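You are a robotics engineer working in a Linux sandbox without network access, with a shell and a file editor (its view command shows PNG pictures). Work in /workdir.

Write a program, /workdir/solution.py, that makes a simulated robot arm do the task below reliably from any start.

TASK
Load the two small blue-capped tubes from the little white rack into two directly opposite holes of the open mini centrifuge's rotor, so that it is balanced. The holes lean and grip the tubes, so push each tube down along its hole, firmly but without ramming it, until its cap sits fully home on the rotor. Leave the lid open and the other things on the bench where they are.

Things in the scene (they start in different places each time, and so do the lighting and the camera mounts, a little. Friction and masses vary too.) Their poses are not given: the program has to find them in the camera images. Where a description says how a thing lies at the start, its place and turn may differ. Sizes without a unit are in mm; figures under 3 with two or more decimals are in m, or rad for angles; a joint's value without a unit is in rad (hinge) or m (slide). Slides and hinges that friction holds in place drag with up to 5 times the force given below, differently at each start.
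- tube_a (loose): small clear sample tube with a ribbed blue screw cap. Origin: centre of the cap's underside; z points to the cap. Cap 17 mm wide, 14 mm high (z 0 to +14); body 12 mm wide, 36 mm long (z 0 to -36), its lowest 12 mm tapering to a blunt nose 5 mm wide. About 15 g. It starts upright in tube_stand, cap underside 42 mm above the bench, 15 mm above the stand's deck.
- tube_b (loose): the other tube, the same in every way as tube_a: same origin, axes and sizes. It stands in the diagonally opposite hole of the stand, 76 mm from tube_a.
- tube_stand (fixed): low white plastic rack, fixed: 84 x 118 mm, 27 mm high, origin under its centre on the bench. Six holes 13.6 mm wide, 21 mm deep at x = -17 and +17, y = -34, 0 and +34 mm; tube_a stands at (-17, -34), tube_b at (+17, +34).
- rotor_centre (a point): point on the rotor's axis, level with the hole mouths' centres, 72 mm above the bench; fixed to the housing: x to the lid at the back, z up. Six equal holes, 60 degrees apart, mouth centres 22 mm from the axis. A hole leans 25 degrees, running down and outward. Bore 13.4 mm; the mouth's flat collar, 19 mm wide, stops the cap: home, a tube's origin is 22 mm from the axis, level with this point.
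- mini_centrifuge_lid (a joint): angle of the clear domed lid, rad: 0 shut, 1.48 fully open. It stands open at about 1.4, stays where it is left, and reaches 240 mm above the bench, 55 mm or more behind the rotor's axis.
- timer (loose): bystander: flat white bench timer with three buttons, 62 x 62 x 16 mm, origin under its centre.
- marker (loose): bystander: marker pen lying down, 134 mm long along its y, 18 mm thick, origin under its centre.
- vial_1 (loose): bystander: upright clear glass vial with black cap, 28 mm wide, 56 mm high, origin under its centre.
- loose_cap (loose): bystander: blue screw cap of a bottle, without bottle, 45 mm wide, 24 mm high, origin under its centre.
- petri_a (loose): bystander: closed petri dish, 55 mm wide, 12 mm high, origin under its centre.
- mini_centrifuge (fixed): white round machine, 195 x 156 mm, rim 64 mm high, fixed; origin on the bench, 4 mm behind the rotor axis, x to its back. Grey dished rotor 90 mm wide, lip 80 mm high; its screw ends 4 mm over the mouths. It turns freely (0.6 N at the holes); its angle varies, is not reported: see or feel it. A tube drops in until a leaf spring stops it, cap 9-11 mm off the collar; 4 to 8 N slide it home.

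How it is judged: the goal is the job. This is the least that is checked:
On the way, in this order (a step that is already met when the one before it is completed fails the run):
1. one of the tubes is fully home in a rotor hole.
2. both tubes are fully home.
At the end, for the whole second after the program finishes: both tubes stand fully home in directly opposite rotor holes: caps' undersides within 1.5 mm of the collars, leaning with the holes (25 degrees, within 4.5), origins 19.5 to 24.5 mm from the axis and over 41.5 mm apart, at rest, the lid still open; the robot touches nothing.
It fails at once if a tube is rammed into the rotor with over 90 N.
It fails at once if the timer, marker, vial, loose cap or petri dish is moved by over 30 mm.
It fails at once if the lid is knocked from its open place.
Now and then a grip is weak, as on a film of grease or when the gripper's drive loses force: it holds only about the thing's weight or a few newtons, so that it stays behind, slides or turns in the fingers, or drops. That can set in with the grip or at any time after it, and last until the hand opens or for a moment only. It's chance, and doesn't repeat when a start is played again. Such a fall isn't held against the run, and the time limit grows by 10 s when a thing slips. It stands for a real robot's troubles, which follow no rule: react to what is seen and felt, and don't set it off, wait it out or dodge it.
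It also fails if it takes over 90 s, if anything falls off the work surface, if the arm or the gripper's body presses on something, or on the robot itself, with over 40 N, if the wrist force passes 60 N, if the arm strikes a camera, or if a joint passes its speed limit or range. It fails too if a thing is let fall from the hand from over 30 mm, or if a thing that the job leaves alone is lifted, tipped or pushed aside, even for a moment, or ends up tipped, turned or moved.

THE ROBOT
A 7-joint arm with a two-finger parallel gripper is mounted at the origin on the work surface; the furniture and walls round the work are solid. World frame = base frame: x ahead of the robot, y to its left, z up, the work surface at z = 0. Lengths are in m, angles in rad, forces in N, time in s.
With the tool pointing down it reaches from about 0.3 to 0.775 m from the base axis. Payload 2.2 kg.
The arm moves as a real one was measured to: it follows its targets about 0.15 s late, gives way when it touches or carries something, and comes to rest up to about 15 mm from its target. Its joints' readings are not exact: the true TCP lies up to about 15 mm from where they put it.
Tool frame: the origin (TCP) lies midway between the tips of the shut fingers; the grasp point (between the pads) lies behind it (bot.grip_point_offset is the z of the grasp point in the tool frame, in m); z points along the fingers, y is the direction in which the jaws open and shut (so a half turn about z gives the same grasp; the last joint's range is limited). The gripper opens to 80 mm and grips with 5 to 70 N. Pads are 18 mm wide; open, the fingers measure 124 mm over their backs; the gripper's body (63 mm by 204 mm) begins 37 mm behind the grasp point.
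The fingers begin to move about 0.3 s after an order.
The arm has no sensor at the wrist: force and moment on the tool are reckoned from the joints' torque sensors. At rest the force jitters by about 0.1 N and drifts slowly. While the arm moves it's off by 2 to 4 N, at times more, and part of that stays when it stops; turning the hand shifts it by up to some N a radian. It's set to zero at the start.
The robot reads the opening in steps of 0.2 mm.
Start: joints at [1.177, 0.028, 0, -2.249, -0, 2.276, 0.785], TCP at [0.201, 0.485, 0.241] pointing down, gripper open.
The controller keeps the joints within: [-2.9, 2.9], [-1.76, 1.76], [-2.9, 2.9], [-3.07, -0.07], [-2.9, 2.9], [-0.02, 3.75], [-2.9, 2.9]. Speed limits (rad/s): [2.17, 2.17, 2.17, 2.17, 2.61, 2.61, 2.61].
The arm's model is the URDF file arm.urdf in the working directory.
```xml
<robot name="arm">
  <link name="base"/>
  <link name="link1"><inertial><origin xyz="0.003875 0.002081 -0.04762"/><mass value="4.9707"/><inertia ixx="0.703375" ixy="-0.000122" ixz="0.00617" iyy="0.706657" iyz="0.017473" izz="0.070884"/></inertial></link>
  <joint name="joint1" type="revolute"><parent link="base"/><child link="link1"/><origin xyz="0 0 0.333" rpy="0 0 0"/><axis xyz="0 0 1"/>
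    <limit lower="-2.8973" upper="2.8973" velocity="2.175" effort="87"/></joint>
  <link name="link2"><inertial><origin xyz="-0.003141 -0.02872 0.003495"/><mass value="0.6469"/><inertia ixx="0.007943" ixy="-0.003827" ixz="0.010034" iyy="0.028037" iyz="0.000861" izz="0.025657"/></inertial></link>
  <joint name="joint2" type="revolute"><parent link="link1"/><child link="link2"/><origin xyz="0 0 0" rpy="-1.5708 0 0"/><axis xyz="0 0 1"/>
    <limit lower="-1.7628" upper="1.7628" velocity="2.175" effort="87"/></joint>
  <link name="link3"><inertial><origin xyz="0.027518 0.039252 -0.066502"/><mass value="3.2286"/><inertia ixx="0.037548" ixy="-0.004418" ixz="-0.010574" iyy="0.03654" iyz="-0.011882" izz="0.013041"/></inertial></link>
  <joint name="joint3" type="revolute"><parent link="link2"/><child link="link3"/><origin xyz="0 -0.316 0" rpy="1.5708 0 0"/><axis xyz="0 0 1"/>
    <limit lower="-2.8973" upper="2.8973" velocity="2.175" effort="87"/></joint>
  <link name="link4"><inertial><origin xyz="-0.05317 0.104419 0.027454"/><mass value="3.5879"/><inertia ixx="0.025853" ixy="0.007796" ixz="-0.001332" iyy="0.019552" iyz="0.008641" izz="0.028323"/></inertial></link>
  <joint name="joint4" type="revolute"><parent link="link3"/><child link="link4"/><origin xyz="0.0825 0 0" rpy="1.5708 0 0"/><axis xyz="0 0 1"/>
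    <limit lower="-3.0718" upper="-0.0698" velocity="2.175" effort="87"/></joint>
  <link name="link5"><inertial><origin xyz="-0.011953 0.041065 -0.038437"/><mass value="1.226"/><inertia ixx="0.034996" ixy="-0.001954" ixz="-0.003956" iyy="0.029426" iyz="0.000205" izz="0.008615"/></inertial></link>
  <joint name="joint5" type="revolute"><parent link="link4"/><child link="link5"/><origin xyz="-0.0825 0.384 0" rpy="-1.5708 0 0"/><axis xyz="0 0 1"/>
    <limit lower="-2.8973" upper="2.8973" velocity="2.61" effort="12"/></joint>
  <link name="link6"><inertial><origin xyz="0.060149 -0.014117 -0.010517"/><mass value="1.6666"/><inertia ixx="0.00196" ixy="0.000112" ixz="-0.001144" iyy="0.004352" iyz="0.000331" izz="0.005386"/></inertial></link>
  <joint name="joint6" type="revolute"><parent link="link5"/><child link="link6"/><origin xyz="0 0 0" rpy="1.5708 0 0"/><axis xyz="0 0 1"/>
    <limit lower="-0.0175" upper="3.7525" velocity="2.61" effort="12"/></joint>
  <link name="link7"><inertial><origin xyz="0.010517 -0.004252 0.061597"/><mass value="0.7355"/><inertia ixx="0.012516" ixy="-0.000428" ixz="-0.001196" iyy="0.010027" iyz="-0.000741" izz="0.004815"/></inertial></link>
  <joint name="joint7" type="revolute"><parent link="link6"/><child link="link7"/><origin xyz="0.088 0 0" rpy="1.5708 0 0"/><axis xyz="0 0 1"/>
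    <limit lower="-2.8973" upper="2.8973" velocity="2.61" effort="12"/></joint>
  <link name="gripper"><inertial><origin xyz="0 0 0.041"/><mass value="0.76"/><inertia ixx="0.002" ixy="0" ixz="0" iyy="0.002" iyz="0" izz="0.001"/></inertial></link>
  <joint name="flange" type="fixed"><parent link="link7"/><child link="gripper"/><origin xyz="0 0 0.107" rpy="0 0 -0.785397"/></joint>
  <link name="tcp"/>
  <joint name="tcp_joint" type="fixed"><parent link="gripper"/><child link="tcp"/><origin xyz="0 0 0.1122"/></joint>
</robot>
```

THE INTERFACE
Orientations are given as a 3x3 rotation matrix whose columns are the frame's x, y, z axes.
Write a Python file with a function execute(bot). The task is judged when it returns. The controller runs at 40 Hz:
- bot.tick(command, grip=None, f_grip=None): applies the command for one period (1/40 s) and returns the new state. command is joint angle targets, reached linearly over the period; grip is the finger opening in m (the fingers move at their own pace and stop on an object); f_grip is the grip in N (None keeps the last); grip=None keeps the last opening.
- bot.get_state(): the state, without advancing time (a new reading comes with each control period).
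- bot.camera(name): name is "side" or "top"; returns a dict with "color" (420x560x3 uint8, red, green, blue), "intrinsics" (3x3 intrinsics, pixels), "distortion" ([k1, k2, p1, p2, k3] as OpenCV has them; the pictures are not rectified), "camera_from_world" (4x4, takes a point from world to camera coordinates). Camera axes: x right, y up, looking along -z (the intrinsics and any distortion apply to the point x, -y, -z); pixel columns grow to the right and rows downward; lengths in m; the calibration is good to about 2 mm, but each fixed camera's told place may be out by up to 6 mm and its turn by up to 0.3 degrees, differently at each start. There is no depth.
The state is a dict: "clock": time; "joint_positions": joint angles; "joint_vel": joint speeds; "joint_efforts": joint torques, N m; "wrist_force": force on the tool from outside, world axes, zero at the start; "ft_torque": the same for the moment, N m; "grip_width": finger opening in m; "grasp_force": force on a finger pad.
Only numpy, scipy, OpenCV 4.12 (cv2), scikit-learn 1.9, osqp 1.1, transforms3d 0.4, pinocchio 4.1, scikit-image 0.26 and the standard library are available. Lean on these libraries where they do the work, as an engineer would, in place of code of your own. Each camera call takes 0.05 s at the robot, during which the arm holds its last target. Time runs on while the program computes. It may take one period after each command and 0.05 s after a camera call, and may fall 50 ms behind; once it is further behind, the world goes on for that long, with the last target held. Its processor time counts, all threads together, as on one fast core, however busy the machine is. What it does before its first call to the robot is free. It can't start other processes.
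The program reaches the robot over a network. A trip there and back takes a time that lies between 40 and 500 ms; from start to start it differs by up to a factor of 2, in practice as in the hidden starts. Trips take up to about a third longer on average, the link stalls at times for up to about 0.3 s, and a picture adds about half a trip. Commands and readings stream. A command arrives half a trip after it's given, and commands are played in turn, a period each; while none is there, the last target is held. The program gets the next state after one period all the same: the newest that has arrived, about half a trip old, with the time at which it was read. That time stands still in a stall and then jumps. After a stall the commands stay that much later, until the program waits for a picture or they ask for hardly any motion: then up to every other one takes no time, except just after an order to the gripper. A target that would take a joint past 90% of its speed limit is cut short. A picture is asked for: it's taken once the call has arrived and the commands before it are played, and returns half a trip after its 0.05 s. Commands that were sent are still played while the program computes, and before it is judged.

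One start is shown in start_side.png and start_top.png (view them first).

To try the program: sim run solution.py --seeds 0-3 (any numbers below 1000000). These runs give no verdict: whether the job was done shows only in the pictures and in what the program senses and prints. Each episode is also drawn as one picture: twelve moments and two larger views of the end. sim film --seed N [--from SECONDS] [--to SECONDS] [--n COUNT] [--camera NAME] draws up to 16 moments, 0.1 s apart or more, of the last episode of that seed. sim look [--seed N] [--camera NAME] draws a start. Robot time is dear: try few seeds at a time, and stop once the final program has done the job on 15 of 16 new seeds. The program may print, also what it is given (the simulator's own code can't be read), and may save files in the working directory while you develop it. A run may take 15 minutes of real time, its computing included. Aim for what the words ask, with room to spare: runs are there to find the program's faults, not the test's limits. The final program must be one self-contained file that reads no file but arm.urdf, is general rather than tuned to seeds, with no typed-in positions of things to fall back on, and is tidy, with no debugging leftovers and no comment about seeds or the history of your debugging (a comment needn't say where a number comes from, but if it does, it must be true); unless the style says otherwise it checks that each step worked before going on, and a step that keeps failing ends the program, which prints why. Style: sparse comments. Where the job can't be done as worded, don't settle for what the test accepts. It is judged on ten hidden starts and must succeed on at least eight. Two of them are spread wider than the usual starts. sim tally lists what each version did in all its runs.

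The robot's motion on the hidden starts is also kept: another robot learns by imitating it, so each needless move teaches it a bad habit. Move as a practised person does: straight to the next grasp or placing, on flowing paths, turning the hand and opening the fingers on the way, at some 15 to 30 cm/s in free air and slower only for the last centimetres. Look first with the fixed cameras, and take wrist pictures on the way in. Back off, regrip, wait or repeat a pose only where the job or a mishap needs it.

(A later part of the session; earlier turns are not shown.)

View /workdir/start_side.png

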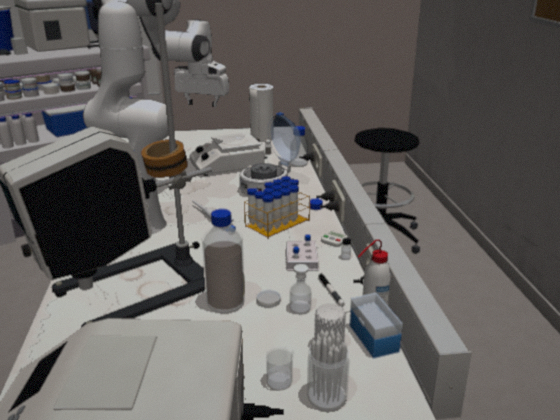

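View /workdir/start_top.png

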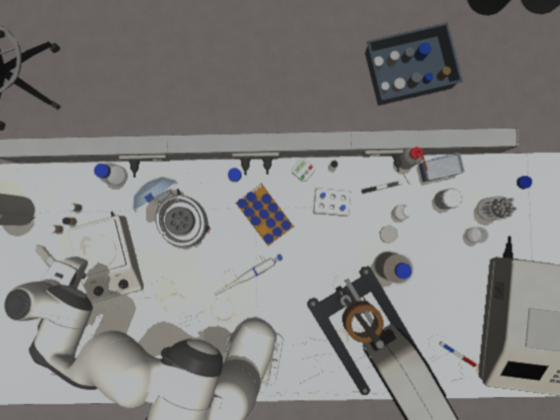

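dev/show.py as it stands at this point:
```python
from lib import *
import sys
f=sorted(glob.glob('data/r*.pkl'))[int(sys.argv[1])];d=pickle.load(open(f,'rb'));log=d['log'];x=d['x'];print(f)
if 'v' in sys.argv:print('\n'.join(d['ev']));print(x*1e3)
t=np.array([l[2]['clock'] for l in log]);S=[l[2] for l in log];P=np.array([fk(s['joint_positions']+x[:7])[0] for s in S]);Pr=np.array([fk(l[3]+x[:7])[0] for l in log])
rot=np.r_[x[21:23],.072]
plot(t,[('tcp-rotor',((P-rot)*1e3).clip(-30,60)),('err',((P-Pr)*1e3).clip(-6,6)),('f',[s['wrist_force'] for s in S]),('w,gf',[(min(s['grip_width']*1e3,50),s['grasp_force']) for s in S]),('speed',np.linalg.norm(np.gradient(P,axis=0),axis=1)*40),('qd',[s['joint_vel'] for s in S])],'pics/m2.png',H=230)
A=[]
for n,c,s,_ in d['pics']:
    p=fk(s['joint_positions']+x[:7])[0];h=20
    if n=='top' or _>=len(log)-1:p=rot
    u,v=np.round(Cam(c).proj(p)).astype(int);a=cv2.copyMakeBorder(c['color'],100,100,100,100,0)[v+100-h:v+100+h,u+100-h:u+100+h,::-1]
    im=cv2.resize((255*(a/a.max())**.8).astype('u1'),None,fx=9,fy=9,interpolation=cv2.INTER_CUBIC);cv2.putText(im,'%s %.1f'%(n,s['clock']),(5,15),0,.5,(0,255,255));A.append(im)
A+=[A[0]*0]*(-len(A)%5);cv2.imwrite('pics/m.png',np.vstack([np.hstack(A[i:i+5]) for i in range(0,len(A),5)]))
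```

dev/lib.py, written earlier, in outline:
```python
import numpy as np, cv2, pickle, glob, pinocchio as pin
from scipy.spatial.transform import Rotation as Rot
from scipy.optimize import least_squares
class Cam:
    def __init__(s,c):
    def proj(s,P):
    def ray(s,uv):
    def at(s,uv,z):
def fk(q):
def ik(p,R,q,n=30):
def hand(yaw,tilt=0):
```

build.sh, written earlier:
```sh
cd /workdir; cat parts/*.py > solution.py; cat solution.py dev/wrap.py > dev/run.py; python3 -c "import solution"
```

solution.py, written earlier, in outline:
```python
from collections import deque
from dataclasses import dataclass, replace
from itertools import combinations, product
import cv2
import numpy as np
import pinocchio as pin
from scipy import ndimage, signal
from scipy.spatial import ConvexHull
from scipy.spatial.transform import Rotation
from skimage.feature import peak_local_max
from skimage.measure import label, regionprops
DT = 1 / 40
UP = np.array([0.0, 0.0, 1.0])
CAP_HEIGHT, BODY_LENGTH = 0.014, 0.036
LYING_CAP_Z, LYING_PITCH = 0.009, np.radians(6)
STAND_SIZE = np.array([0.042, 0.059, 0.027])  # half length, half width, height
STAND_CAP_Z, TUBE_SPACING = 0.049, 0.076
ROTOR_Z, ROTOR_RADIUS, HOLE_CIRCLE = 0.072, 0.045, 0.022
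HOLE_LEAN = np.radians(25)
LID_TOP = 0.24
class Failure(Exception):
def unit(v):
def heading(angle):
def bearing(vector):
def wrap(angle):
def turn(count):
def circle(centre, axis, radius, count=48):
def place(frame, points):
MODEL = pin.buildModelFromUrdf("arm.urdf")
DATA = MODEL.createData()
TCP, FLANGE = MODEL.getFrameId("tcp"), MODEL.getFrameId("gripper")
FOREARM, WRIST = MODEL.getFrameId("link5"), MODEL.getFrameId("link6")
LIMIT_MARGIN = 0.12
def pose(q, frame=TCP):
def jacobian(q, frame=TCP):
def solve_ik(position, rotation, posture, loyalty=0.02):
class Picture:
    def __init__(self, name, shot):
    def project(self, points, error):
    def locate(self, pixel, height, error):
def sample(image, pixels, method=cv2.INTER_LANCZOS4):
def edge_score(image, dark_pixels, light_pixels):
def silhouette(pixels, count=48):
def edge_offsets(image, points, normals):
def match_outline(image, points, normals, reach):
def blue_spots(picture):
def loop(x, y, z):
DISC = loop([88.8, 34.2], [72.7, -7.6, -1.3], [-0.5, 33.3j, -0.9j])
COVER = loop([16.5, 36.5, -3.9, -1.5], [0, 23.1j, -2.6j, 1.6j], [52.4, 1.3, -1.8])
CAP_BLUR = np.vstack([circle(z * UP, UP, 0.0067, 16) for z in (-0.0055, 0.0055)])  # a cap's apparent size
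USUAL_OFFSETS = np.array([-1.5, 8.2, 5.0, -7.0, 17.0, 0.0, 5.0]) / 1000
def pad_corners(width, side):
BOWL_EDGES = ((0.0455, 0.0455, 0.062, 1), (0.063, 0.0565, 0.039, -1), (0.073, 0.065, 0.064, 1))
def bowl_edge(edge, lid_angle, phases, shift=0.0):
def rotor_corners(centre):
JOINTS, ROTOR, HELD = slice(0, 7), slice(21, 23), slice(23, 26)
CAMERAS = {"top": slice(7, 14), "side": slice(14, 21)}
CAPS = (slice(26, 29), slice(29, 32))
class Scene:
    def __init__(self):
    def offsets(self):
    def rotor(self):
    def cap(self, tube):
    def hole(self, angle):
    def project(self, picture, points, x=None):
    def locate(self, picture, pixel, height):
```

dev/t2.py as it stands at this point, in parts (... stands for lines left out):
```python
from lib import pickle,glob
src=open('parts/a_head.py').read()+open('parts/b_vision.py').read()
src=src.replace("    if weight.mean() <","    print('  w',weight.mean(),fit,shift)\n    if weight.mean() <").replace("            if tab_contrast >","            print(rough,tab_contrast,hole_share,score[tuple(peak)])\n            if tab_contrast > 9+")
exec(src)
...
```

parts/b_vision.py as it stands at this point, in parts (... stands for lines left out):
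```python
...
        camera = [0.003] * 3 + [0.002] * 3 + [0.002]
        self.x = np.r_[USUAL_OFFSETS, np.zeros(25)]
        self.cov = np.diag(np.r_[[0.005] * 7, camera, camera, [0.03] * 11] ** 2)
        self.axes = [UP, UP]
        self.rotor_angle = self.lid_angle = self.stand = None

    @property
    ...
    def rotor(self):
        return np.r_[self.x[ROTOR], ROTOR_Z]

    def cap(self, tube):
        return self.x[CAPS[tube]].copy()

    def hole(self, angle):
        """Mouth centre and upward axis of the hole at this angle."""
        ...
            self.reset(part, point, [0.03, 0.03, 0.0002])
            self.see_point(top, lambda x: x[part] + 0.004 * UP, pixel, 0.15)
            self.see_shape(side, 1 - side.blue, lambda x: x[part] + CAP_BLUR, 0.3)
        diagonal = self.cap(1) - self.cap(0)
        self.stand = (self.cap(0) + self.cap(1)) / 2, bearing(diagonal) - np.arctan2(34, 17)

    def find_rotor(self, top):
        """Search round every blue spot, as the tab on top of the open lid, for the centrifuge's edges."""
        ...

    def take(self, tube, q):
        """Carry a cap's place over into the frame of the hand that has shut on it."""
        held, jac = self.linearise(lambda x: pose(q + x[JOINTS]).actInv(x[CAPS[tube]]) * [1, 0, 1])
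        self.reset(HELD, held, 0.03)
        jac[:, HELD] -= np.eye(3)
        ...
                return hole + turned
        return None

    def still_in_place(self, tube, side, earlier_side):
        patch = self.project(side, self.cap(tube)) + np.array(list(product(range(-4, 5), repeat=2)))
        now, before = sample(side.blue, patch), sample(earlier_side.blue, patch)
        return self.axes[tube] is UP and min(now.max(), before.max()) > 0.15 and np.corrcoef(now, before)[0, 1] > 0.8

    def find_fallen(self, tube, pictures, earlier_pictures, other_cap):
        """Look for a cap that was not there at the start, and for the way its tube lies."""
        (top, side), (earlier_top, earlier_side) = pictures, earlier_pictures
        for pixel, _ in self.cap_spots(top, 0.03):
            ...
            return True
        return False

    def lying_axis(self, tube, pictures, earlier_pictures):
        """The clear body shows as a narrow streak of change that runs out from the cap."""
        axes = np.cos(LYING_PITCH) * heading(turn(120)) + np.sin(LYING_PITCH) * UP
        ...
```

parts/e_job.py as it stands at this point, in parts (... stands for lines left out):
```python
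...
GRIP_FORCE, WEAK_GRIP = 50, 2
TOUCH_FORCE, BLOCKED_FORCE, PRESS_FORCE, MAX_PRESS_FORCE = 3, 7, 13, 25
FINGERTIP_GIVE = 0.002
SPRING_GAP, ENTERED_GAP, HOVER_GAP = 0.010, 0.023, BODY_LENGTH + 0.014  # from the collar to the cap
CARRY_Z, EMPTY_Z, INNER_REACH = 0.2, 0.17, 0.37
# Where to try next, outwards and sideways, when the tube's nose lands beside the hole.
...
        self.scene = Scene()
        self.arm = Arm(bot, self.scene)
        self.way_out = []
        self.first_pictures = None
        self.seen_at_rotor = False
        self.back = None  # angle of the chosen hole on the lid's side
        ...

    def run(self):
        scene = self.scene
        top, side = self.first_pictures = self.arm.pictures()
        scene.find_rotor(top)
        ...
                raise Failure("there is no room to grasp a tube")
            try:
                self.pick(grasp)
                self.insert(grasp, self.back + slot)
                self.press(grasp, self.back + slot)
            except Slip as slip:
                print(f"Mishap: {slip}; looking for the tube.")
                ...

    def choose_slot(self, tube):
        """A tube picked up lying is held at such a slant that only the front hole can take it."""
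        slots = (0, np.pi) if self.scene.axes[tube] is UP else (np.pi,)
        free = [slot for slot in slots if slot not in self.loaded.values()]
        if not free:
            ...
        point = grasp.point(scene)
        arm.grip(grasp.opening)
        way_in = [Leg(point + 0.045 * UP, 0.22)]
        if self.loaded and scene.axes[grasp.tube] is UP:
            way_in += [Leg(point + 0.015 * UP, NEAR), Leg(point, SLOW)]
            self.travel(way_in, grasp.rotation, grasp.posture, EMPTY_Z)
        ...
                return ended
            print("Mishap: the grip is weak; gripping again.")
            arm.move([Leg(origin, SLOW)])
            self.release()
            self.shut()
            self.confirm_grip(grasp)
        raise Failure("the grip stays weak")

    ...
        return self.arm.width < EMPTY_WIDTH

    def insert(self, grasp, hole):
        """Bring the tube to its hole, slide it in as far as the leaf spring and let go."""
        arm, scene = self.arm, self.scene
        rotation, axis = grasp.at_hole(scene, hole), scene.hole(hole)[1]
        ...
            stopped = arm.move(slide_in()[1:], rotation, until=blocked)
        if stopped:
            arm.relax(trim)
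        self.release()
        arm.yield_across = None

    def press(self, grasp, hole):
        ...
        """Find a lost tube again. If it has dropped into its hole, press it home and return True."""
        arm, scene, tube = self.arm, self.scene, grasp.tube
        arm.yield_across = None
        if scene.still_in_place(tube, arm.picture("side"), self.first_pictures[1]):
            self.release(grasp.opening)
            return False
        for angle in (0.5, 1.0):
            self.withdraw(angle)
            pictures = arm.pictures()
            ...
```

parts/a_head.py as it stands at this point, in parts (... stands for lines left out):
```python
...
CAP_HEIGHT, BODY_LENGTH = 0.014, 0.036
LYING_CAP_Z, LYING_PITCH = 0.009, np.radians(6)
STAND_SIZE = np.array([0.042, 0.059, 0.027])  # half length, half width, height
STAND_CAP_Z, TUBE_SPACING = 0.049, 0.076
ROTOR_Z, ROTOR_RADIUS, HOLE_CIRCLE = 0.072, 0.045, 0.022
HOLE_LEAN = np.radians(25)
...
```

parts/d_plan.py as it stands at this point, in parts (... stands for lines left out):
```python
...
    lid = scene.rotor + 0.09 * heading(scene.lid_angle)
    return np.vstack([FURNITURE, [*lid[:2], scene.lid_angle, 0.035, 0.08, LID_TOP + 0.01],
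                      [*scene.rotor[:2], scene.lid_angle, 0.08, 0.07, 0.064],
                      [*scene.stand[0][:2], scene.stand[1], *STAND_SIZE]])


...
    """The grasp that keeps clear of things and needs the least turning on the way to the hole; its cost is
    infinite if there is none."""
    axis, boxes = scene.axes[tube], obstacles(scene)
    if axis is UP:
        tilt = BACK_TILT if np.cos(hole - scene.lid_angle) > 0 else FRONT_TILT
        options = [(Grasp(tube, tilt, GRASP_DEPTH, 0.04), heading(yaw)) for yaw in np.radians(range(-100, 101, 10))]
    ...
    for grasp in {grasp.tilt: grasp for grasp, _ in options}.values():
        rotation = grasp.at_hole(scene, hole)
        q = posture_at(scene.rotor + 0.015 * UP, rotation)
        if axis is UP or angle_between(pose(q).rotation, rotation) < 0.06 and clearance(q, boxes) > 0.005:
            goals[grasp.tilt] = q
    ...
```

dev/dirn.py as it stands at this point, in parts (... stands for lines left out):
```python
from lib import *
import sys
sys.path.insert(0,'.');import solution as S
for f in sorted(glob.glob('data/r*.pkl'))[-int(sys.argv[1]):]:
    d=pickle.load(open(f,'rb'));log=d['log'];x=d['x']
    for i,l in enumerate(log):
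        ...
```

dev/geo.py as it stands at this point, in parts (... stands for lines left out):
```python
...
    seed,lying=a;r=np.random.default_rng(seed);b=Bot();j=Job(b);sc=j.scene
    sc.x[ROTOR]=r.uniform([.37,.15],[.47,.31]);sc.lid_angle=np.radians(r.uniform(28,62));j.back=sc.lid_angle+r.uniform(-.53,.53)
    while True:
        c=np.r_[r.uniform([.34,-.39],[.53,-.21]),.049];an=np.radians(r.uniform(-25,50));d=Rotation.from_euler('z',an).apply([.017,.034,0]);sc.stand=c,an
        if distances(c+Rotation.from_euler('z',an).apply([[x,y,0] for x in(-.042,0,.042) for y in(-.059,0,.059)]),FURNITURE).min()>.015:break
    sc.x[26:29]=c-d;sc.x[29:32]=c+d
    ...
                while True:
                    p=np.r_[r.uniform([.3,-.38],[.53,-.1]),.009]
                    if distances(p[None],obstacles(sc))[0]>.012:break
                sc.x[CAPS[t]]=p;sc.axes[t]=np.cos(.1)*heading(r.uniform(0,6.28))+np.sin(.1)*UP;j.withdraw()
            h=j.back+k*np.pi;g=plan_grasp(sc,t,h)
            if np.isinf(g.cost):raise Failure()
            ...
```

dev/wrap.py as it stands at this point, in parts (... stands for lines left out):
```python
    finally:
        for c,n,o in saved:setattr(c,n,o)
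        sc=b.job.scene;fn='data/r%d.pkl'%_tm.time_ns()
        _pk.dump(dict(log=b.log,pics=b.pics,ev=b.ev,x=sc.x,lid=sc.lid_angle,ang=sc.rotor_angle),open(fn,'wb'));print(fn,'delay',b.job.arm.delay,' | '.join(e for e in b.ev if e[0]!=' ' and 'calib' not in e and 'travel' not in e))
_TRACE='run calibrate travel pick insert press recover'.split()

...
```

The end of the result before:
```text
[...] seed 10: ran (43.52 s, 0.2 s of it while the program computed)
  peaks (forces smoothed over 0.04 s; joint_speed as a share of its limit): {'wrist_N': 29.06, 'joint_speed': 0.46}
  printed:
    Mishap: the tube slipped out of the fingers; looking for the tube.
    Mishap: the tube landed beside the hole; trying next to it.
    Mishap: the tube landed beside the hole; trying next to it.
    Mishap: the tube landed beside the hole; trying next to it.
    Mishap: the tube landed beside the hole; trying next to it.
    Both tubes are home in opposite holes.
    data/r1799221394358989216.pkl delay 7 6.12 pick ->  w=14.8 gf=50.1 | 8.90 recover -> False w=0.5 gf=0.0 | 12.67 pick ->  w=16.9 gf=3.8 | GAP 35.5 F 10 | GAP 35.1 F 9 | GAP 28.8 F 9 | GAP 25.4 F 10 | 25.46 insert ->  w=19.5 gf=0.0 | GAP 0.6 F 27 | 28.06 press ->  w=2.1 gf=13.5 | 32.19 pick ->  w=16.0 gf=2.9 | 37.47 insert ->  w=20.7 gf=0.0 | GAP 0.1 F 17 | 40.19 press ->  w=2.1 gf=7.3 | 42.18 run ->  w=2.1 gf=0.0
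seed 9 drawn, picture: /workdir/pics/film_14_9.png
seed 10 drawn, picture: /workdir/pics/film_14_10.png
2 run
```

```bash
cd /workdir; python3 dev/show.py -2 v; sim film --seed 10 --from 6.3 --to 13.5 --n 16 --camera side
```

View /workdir/pics/m.png

View /workdir/pics/m2.png

```text
data/r1799221394358989216.pkl
   upd find_rotor [ 0.12 -0.11] sd [9.57 9.54] 
   upd find_tubes [-0.16  0.03] sd [9.41 9.42] 
   upd find_tubes [-1.23 -1.75] sd [2.38 1.9 ] 
   upd find_tubes [-0.69  0.45] sd [9.4 9.4] 
   upd find_tubes [ 0.13 -0.26] sd [0.53 0.5 ] 
   upd see_wrist [-2.07  0.12] sd [2.17 2.15] 
   upd see_pad [-0.41 -0.45] sd [0.92 1.12] 
0.28 calibrate ->  w=80.6 gf=0.0
4.00 travel -> False w=40.0 gf=0.0
   upd see_wrist [-0.36  0.72] sd [1.19 1.14] 
   upd see_wrist [0.3  0.13] sd [0.44 0.49] 
   upd see_pad [-0.03 -0.46] sd [0.61 0.41] 
4.47 calibrate ->  w=40.0 gf=0.0
   upd confirm_grip [0. 0. 0.] sd [0.03 0.03 0.03] 
6.12 pick ->  w=14.8 gf=50.1
7.29 travel -> True w=0.5 gf=0.0
8.90 recover -> False w=0.5 gf=0.0
10.57 travel -> False w=40.0 gf=0.0
   upd see_wrist [-0.05 -0.21] sd [0.25 0.26] 
   upd see_wrist [-0.04 -0.  ] sd [0.25 0.2 ] 
   upd see_pad [ 0.13 -0.45] sd [0.47 0.49] 
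11.04 calibrate ->  w=40.0 gf=0.0
   upd confirm_grip [0. 0. 0.] sd [0.03 0.03 0.03] 
12.67 pick ->  w=16.9 gf=3.8
15.79 travel -> False w=15.0 gf=48.3
   upd see_wrist [-0.03  0.03] sd [0.21 0.22] 
   upd see_wrist [-0.   -0.05] sd [0.25 0.25] 
16.21 calibrate ->  w=15.0 gf=48.3
GAP 35.5 F 10
GAP 35.1 F 9
GAP 28.8 F 9
GAP 25.4 F 10
25.46 insert ->  w=19.5 gf=0.0
GAP 0.6 F 27
28.06 press ->  w=2.1 gf=13.5
31.51 travel -> False w=40.0 gf=0.0
   upd confirm_grip [0. 0. 0.] sd [0.03 0.03 0.03] 
32.19 pick ->  w=16.0 gf=2.9
36.97 travel -> False w=14.8 gf=50.0
37.47 insert ->  w=20.7 gf=0.0
GAP 0.1 F 17
40.19 press ->  w=2.1 gf=7.3
42.18 run ->  w=2.1 gf=0.0
[  -2.0693    6.5928    5.4917   -6.9049   19.0387    0.5583    5.048    -0.2686   -1.3876   -0.1407    0.2063   -0.7454    0.7882    0.0844    0.8244   -1.788
   -1.3728    2.6911   -1.0282    0.4512   -0.391   426.4781  168.1427    0.1704    0.       -7.6887  375.9049 -318.131    48.9872  363.4299 -246.0706   49.    ]
picture: /workdir/pics/part_0_10.png
```

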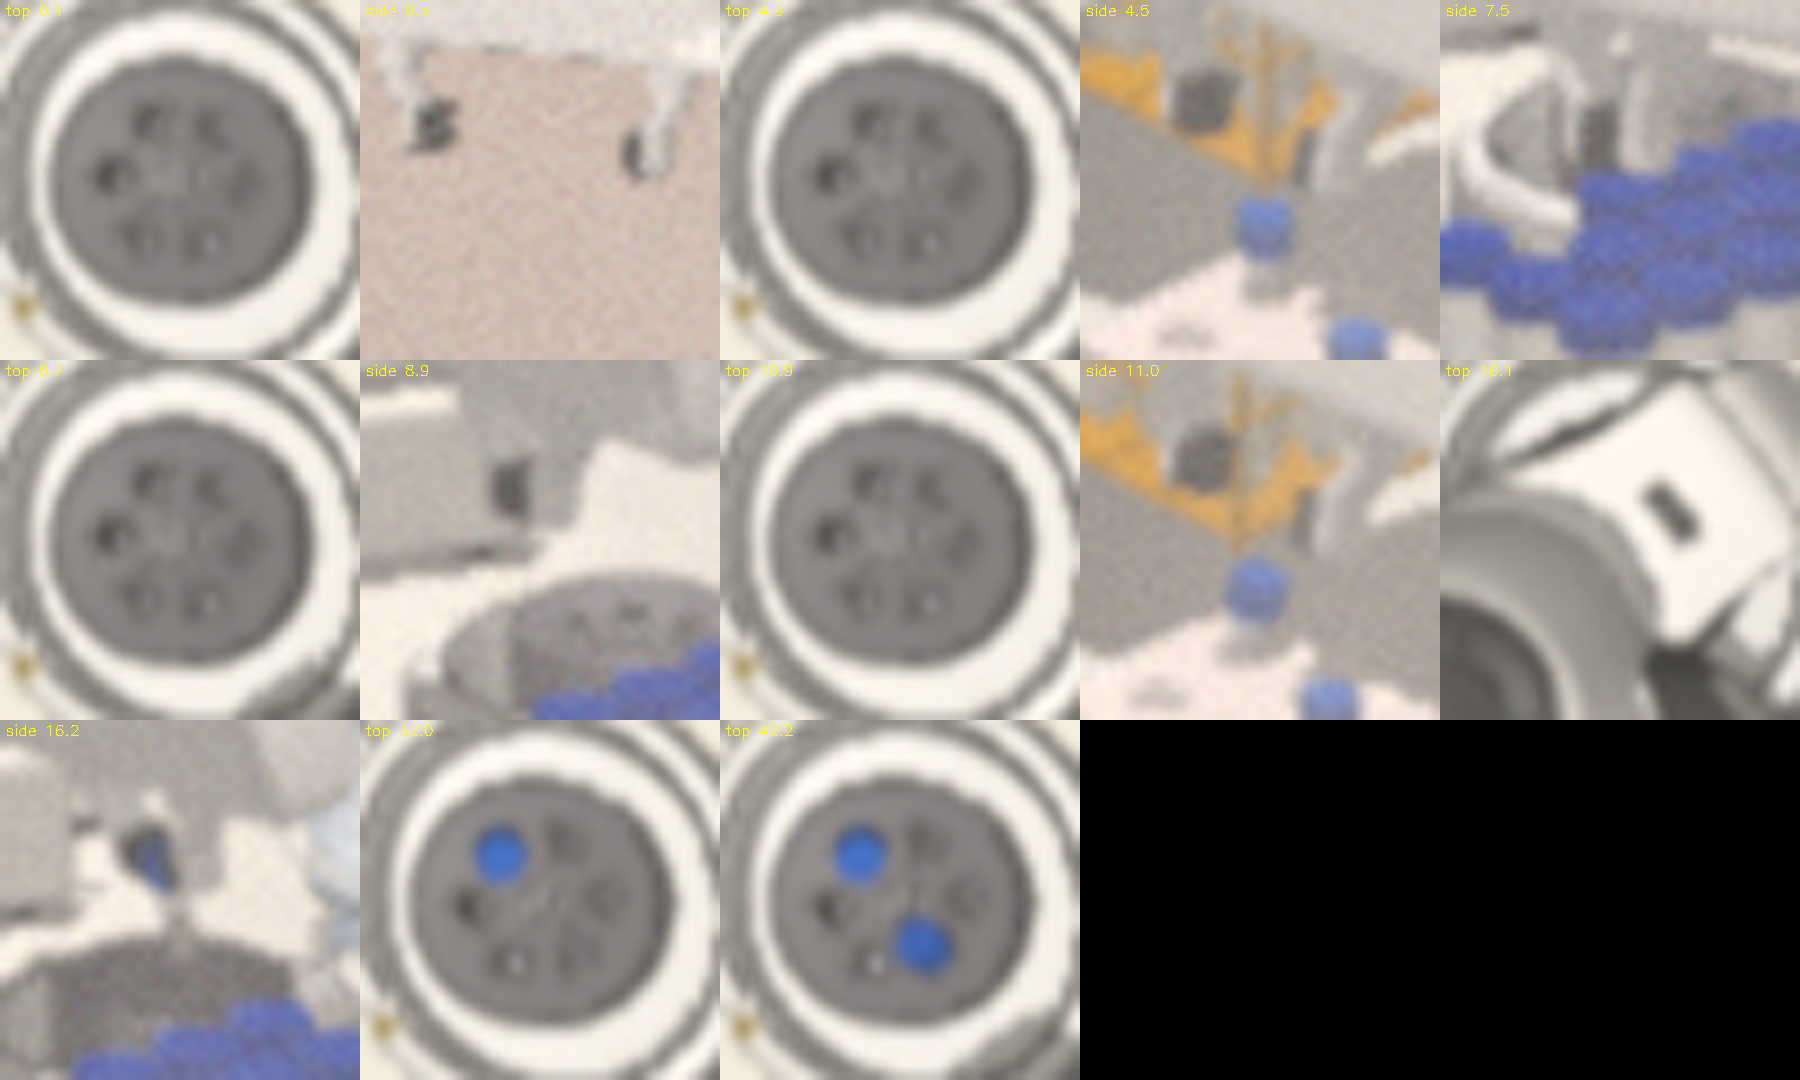

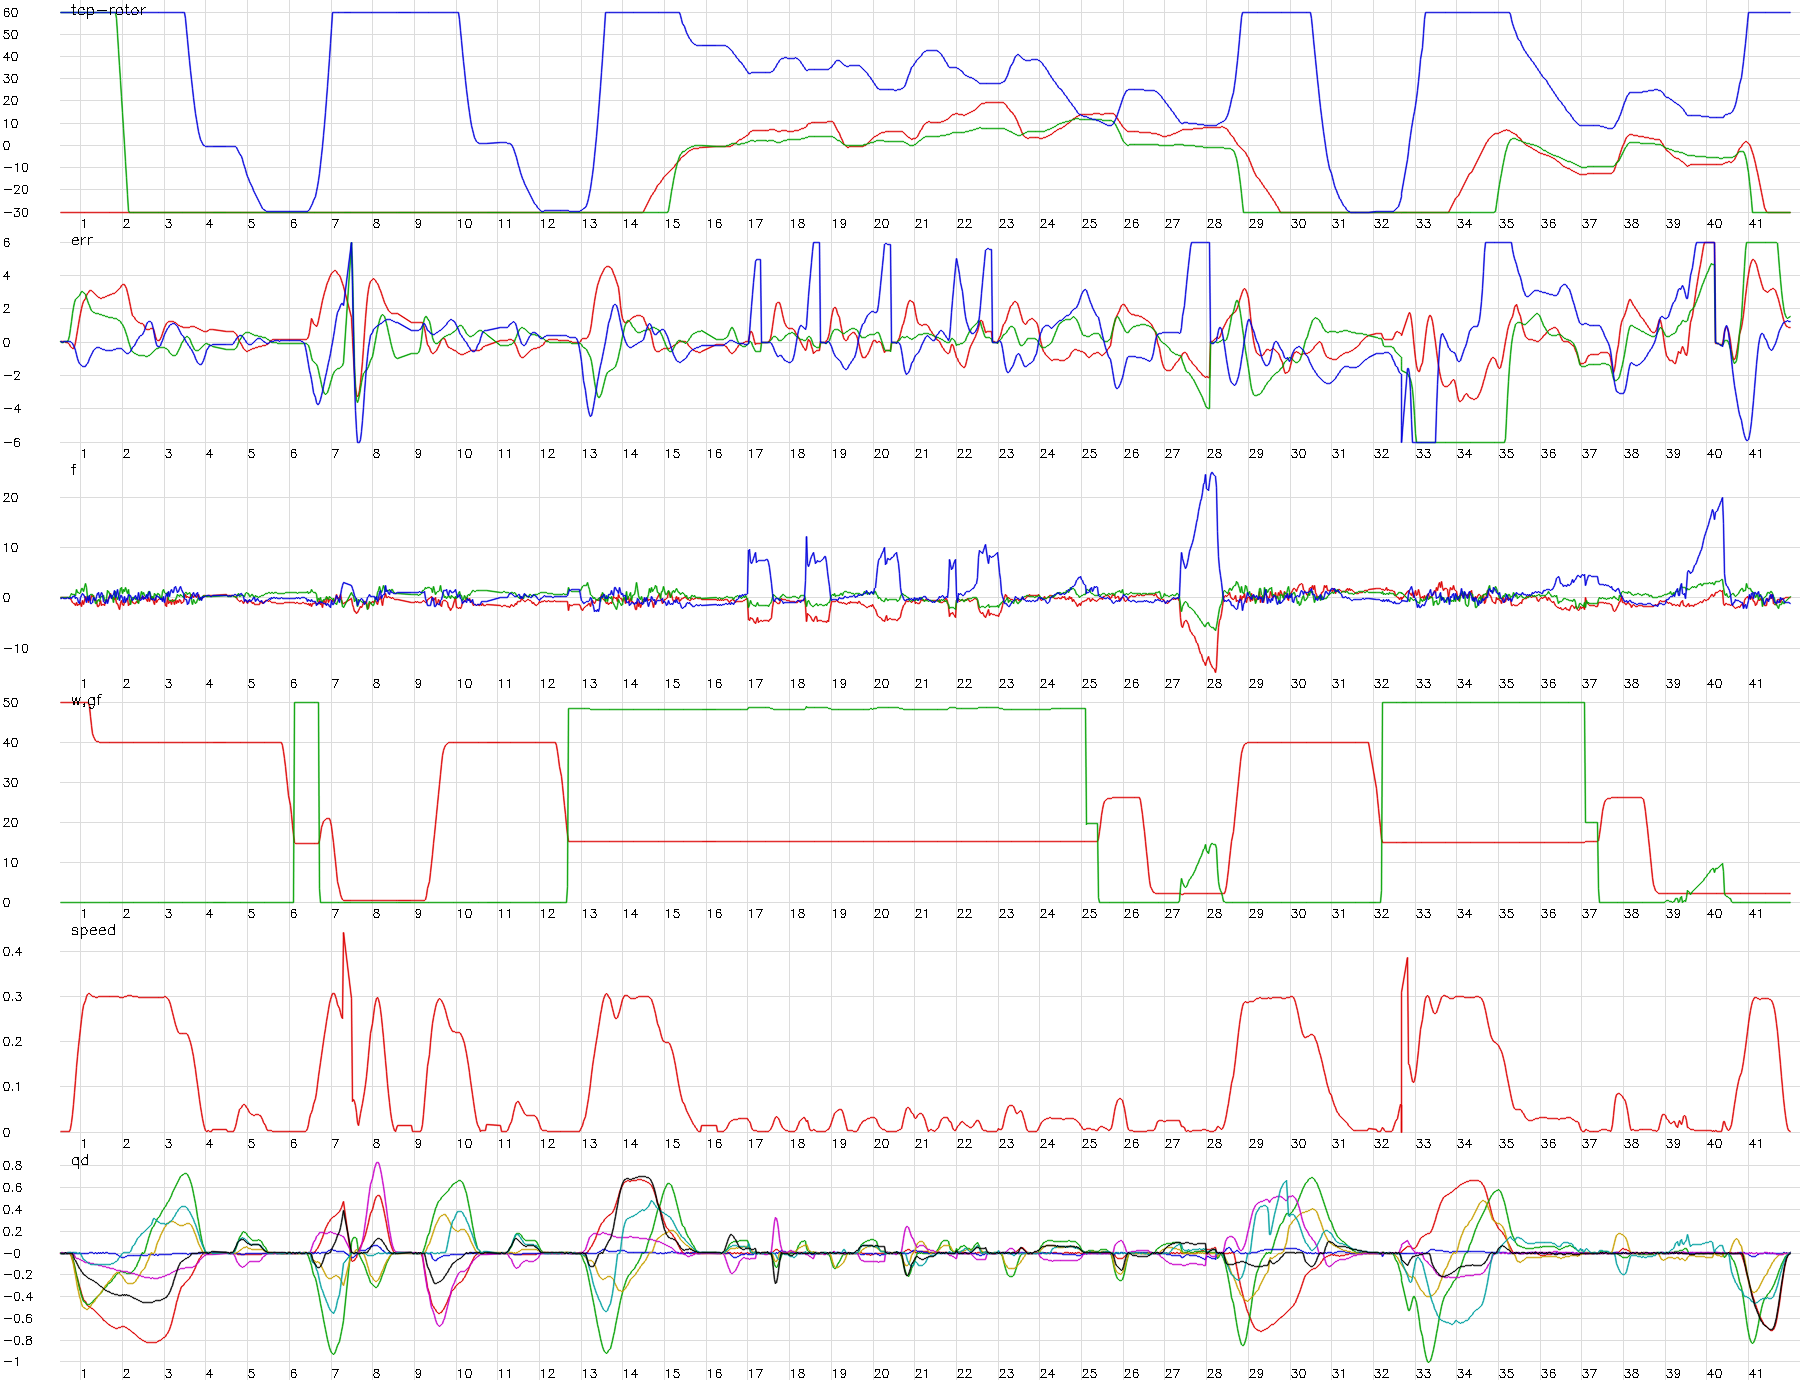

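```bash
cd /workdir; python3 - <<'E'
s=open('parts/b_vision.py').read()
a=s.index("    def still_in_place");b=s.index("    def lying_axis")
s=s[:a]+'''    def find_fallen(self, tube, pictures, first_pictures, other_cap):
        """Look for a cap that is neither the other tube's nor part of the bench, and for how its tube lies."""
        (top, side), (first_top, first_side) = pictures, first_pictures
        for pixel, _ in self.cap_spots(top, 0.03):
            strayed = np.linalg.norm(pixel - self.project(top, self.x[CAPS[tube]])) > 5
            if (np.linalg.norm(pixel - self.project(top, other_cap)) < 4
                    or strayed and sample(first_top.blue, pixel[None])[0] > 0.2):
                continue
            ray = np.array([self.locate(top, pixel, z + 0.003) - 0.003 * UP for z in np.arange(140) / 1000])
            fresh = side.blue - strayed * first_side.blue.clip(0)
            blue = sample(cv2.GaussianBlur(fresh, (0, 0), 1.5), self.project(side, ray))
            on_stand = np.all(np.abs(self.stand.actInv(self.locate(top, pixel, 0.04))[:2]) < STAND_SIZE[:2] + 0.003)
            rests = [STAND_SIZE[2] + LYING_CAP_Z, STAND_CAP_Z] if on_stand else [LYING_CAP_Z]
            height = ray[blue.argmax(), 2] - 0.002 if blue.max() > 0.1 else rests[0]
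            rest = min(rests, key=lambda z: abs(z - height))
            if abs(rest - height) > 0.012:
                raise Failure("a tube has fallen where it can't be picked up")
            cap = ray[round(rest * 1000)]
            self.strays[tube] = cap - self.x[CAPS[tube]]
            if rest == STAND_CAP_Z:
                self.axes[tube] = unit(min(cap - place(self.stand, STAND_PIVOTS), key=np.linalg.norm))
            else:
                self.axes[tube] = self.lying_axis(tube, pictures, first_pictures)
            return True
        return False

'''+s[b:].replace("earlier_pictures","first_pictures")
s=s.replace('''        diagonal = self.cap(1) - self.cap(0)
        self.stand = (self.cap(0) + self.cap(1)) / 2, bearing(diagonal) - np.arctan2(34, 17)
''','').replace("        self.axes = [UP, UP]\n","        self.axes, self.strays = [UP, UP], np.zeros((2, 3))  # a stray is a fallen cap's shift\n").replace(" = self.stand = None"," = None")
s=s.replace('''    def cap(self, tube):
        return self.x[CAPS[tube]].copy()
''','''    @property
    def stand(self):
        first, second = (self.x[part] for part in CAPS)
        return pin.SE3(pin.exp3((bearing(second - first) - np.arctan2(34, 17)) * UP), (first + second) / 2 * [1, 1, 0])

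    def cap(self, tube):
        return self.x[CAPS[tube]] + self.strays[tube]

    def standing(self, tube):
        return self.axes[tube][2] > 0.5
''').replace('''        held, jac = self.linearise(lambda x: pose(q + x[JOINTS]).actInv(x[CAPS[tube]]) * [1, 0, 1])''','''        stray = self.strays[tube]
        held, jac = self.linearise(lambda x: pose(q + x[JOINTS]).actInv(x[CAPS[tube]] + stray) * [1, 0, 1])''')
open('parts/b_vision.py','w').write(s)
s=open('parts/a_head.py').read()
s=s.replace("STAND_CAP_Z, TUBE","STAND_PIVOTS = np.array(list(product((-0.017, 0.017), (-0.034, 0, 0.034), [0.022])))  # a loose tube tips about these\nSTAND_CAP_Z, TUBE")
open('parts/a_head.py','w').write(s)
s=open('parts/d_plan.py').read()
s=s.replace("*scene.stand[0][:2], scene.stand[1],","*scene.stand.translation[:2], bearing(scene.stand.rotation[:, 0]),").replace("axis is UP","scene.standing(tube)")
open('parts/d_plan.py','w').write(s)
s=open('parts/e_job.py').read()
s=s.replace("self.scene.axes[tube] is UP","self.scene.standing(tube)").replace("scene.axes[grasp.tube] is UP","not scene.strays[grasp.tube].any()").replace("stand[0]","stand.translation").replace("0.010, 0.023,","0.010, 0.018,")
a=s.index("        if scene.still_in_place");b=s.index("        for angle in (0.5")
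s=s[:a]+s[b:]
s=s.replace('''                self.insert(grasp, self.back + slot)
''','''                self.back += self.insert(grasp, self.back + slot)
''').replace('''        self.release()
        arm.yield_across = None
''','''        turned = (arm.tool.translation - at(0) + shift) @ sideways / HOLE_CIRCLE
        self.release()
        arm.yield_across = None
        return turned
''').replace('"""Bring the tube to its hole, slide it in as far as the leaf spring and let go."""','"""Slide the tube into its hole as far as the leaf spring and let go; returns how far the rotor turned."""')
open('parts/e_job.py','w').write(s)
E
sed -i 's/;sc.stand=c,an//; s/sc.x\[CAPS\[t\]\]=p;/sc.strays[t]=p-sc.x[CAPS[t]];/' dev/geo.py; sed -i "s/lid=sc.lid_angle/strays=sc.strays,axes=sc.axes,lid=sc.lid_angle/" dev/wrap.py
sh dev/build.sh; sed "s/^_FAULT=''/_FAULT='drop.0435 drop.052'/" dev/run.py > dev/fault.py; sim run dev/fault.py --seeds 9-11
cat > dev/fall.py <<'E'
from lib import *
import sys
sys.path.insert(0,'.');import solution as S
rows=[]
for f in sorted(glob.glob('data/r*.pkl'))[-int(sys.argv[1]):]:
    d=pickle.load(open(f,'rb'));sc=S.Scene();sc.x=d['x'];sc.strays=d['strays'];sc.axes=d['axes'];P=d['pics'];t=np.linalg.norm(sc.strays,axis=1).argmax();print(f,sc.cap(t),sc.strays,sc.axes)
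    i=max(i for i,p in enumerate(P) if p[0]=='side' and fk(p[2]['joint_positions'])[0][2]>.18);row=[]
    for n,c,s,_ in P[i-1:i+1]:
        pic=S.Picture(n,c);uv=sc.project(pic,sc.cap(t))
        for h,k in((100,2),(25,8)):
            o=np.round(uv).astype(int)-h;im=cv2.resize(c['color'][o[1]:o[1]+2*h,o[0]:o[0]+2*h,::-1],(400,400),interpolation=cv2.INTER_CUBIC)
            for L in(0,.043):cv2.circle(im,tuple(((sc.project(pic,sc.cap(t)-L*sc.axes[t])-o+.5)*k).astype(int)),2,(0,0,255),-1)
            row.append(im)
    rows.append(np.hstack(row))
cv2.imwrite('pics/m.png',np.vstack(rows))
E
python3 dev/fall.py 3
```

View /workdir/pics/m.png

```text
seed 9: ran (40.82 s, 0.31 s of it while the program computed)
  peaks (forces smoothed over 0.04 s; joint_speed as a share of its limit): {'wrist_N': 21.29, 'joint_speed': 0.49}
  printed:
    Mishap: the grip is weak; gripping again.
    Mishap: the tube slipped out of the fingers; looking for the tube.
    Both tubes are home in opposite holes.
    data/r1799221645928201111.pkl delay 7 6.91 pick ->  w=14.8 gf=50.1 | 14.62 insert -> -0.0010233523076066619 w=19.3 gf=0.0 | GAP -0.6 F 19 | 17.18 press ->  w=2.1 gf=9.2 | 21.63 pick ->  w=14.8 gf=50.0 | 24.91 recover -> False w=0.5 gf=0.0 | 29.24 pick ->  w=15.3 gf=17.8 | 34.74 insert -> 0.033676869027381456 w=19.0 gf=0.0 | GAP -1.7 F 16 | 37.49 press ->  w=2.1 gf=7.0 | 39.48 run ->  w=2.1 gf=0.0
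seed 10: ran (43.64 s, 0.23 s of it while the program computed)
  peaks (forces smoothed over 0.04 s; joint_speed as a share of its limit): {'wrist_N': 24.9, 'joint_speed': 0.56}
  printed:
    Mishap: the tube slipped out of the fingers; looking for the tube.
    Mishap: the tube slipped out of the fingers; looking for the tube.
    Both tubes are home in opposite holes.
    data/r1799221639737547660.pkl delay 7 6.10 pick ->  w=14.8 gf=50.2 | 8.72 recover -> False w=0.5 gf=0.0 | 12.54 pick ->  w=14.8 gf=50.3 | 18.21 insert -> -0.024746739135298883 w=19.0 gf=0.0 | GAP 0.7 F 23 | 20.73 press ->  w=2.1 gf=11.2 | 24.88 pick ->  w=15.3 gf=28.3 | 27.84 recover -> False w=0.5 gf=0.0 | 32.00 pick ->  w=15.5 gf=3.9 | 37.10 insert -> 0.042745405814349845 w=19.0 gf=0.0 | GAP -0.9 F 15 | 40.02 press ->  w=2.1 gf=7.4 | 42.26 run ->  w=2.1 gf=0.0
seed 11: ran (29.14 s, 0.24 s of it while the program computed)
  peaks (forces smoothed over 0.04 s; joint_speed as a share of its limit): {'wrist_N': 21.73, 'joint_speed': 0.56}
  printed:
    Mishap: the tube slipped out of the fingers; looking for the tube.
    Mishap: the tube slipped out of the fingers; looking for the tube.
    Stopped: there is no room to grasp a tube.
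    data/r1799221573740140774.pkl delay 7 6.06 pick ->  w=14.8 gf=50.0 | 8.68 recover -> False w=0.5 gf=0.0 | 12.47 pick ->  w=14.8 gf=50.0 | 18.07 insert -> 0.0005401781603200337 w=20.0 gf=0.0 | GAP 0.4 F 17 | 20.55 press ->  w=2.1 gf=9.1 | 24.73 pick ->  w=14.8 gf=50.0 | 27.74 recover -> False w=0.5 gf=0.0
seed 9 drawn, picture: /workdir/pics/film_17_9.png
seed 10 drawn, picture: /workdir/pics/film_17_10.png
seed 11 drawn, picture: /workdir/pics/film_17_11.png
3 run
data/r1799221573740140774.pkl [ 0.322  -0.2195  0.009 ] [[ 0.0063 -0.0003 -0.    ]
 [-0.0623  0.0635 -0.04  ]] [array([ 0.2249, -0.0109,  0.9743]), array([0.9945, 0.    , 0.1045])]
data/r1799221639737547660.pkl [ 0.3784 -0.2579  0.036 ] [[ 0.0024  0.0606 -0.013 ]
 [ 0.0067 -0.0008 -0.    ]] [array([0.052 , 0.9932, 0.1045]), array([ 0.2411, -0.0351,  0.9699])]
data/r1799221645928201111.pkl [ 0.5281 -0.3413  0.049 ] [[-0.0003  0.0065 -0.    ]
 [ 0.      0.      0.    ]] [array([-0.012 ,  0.231 ,  0.9729]), array([0., 0., 1.])]
```

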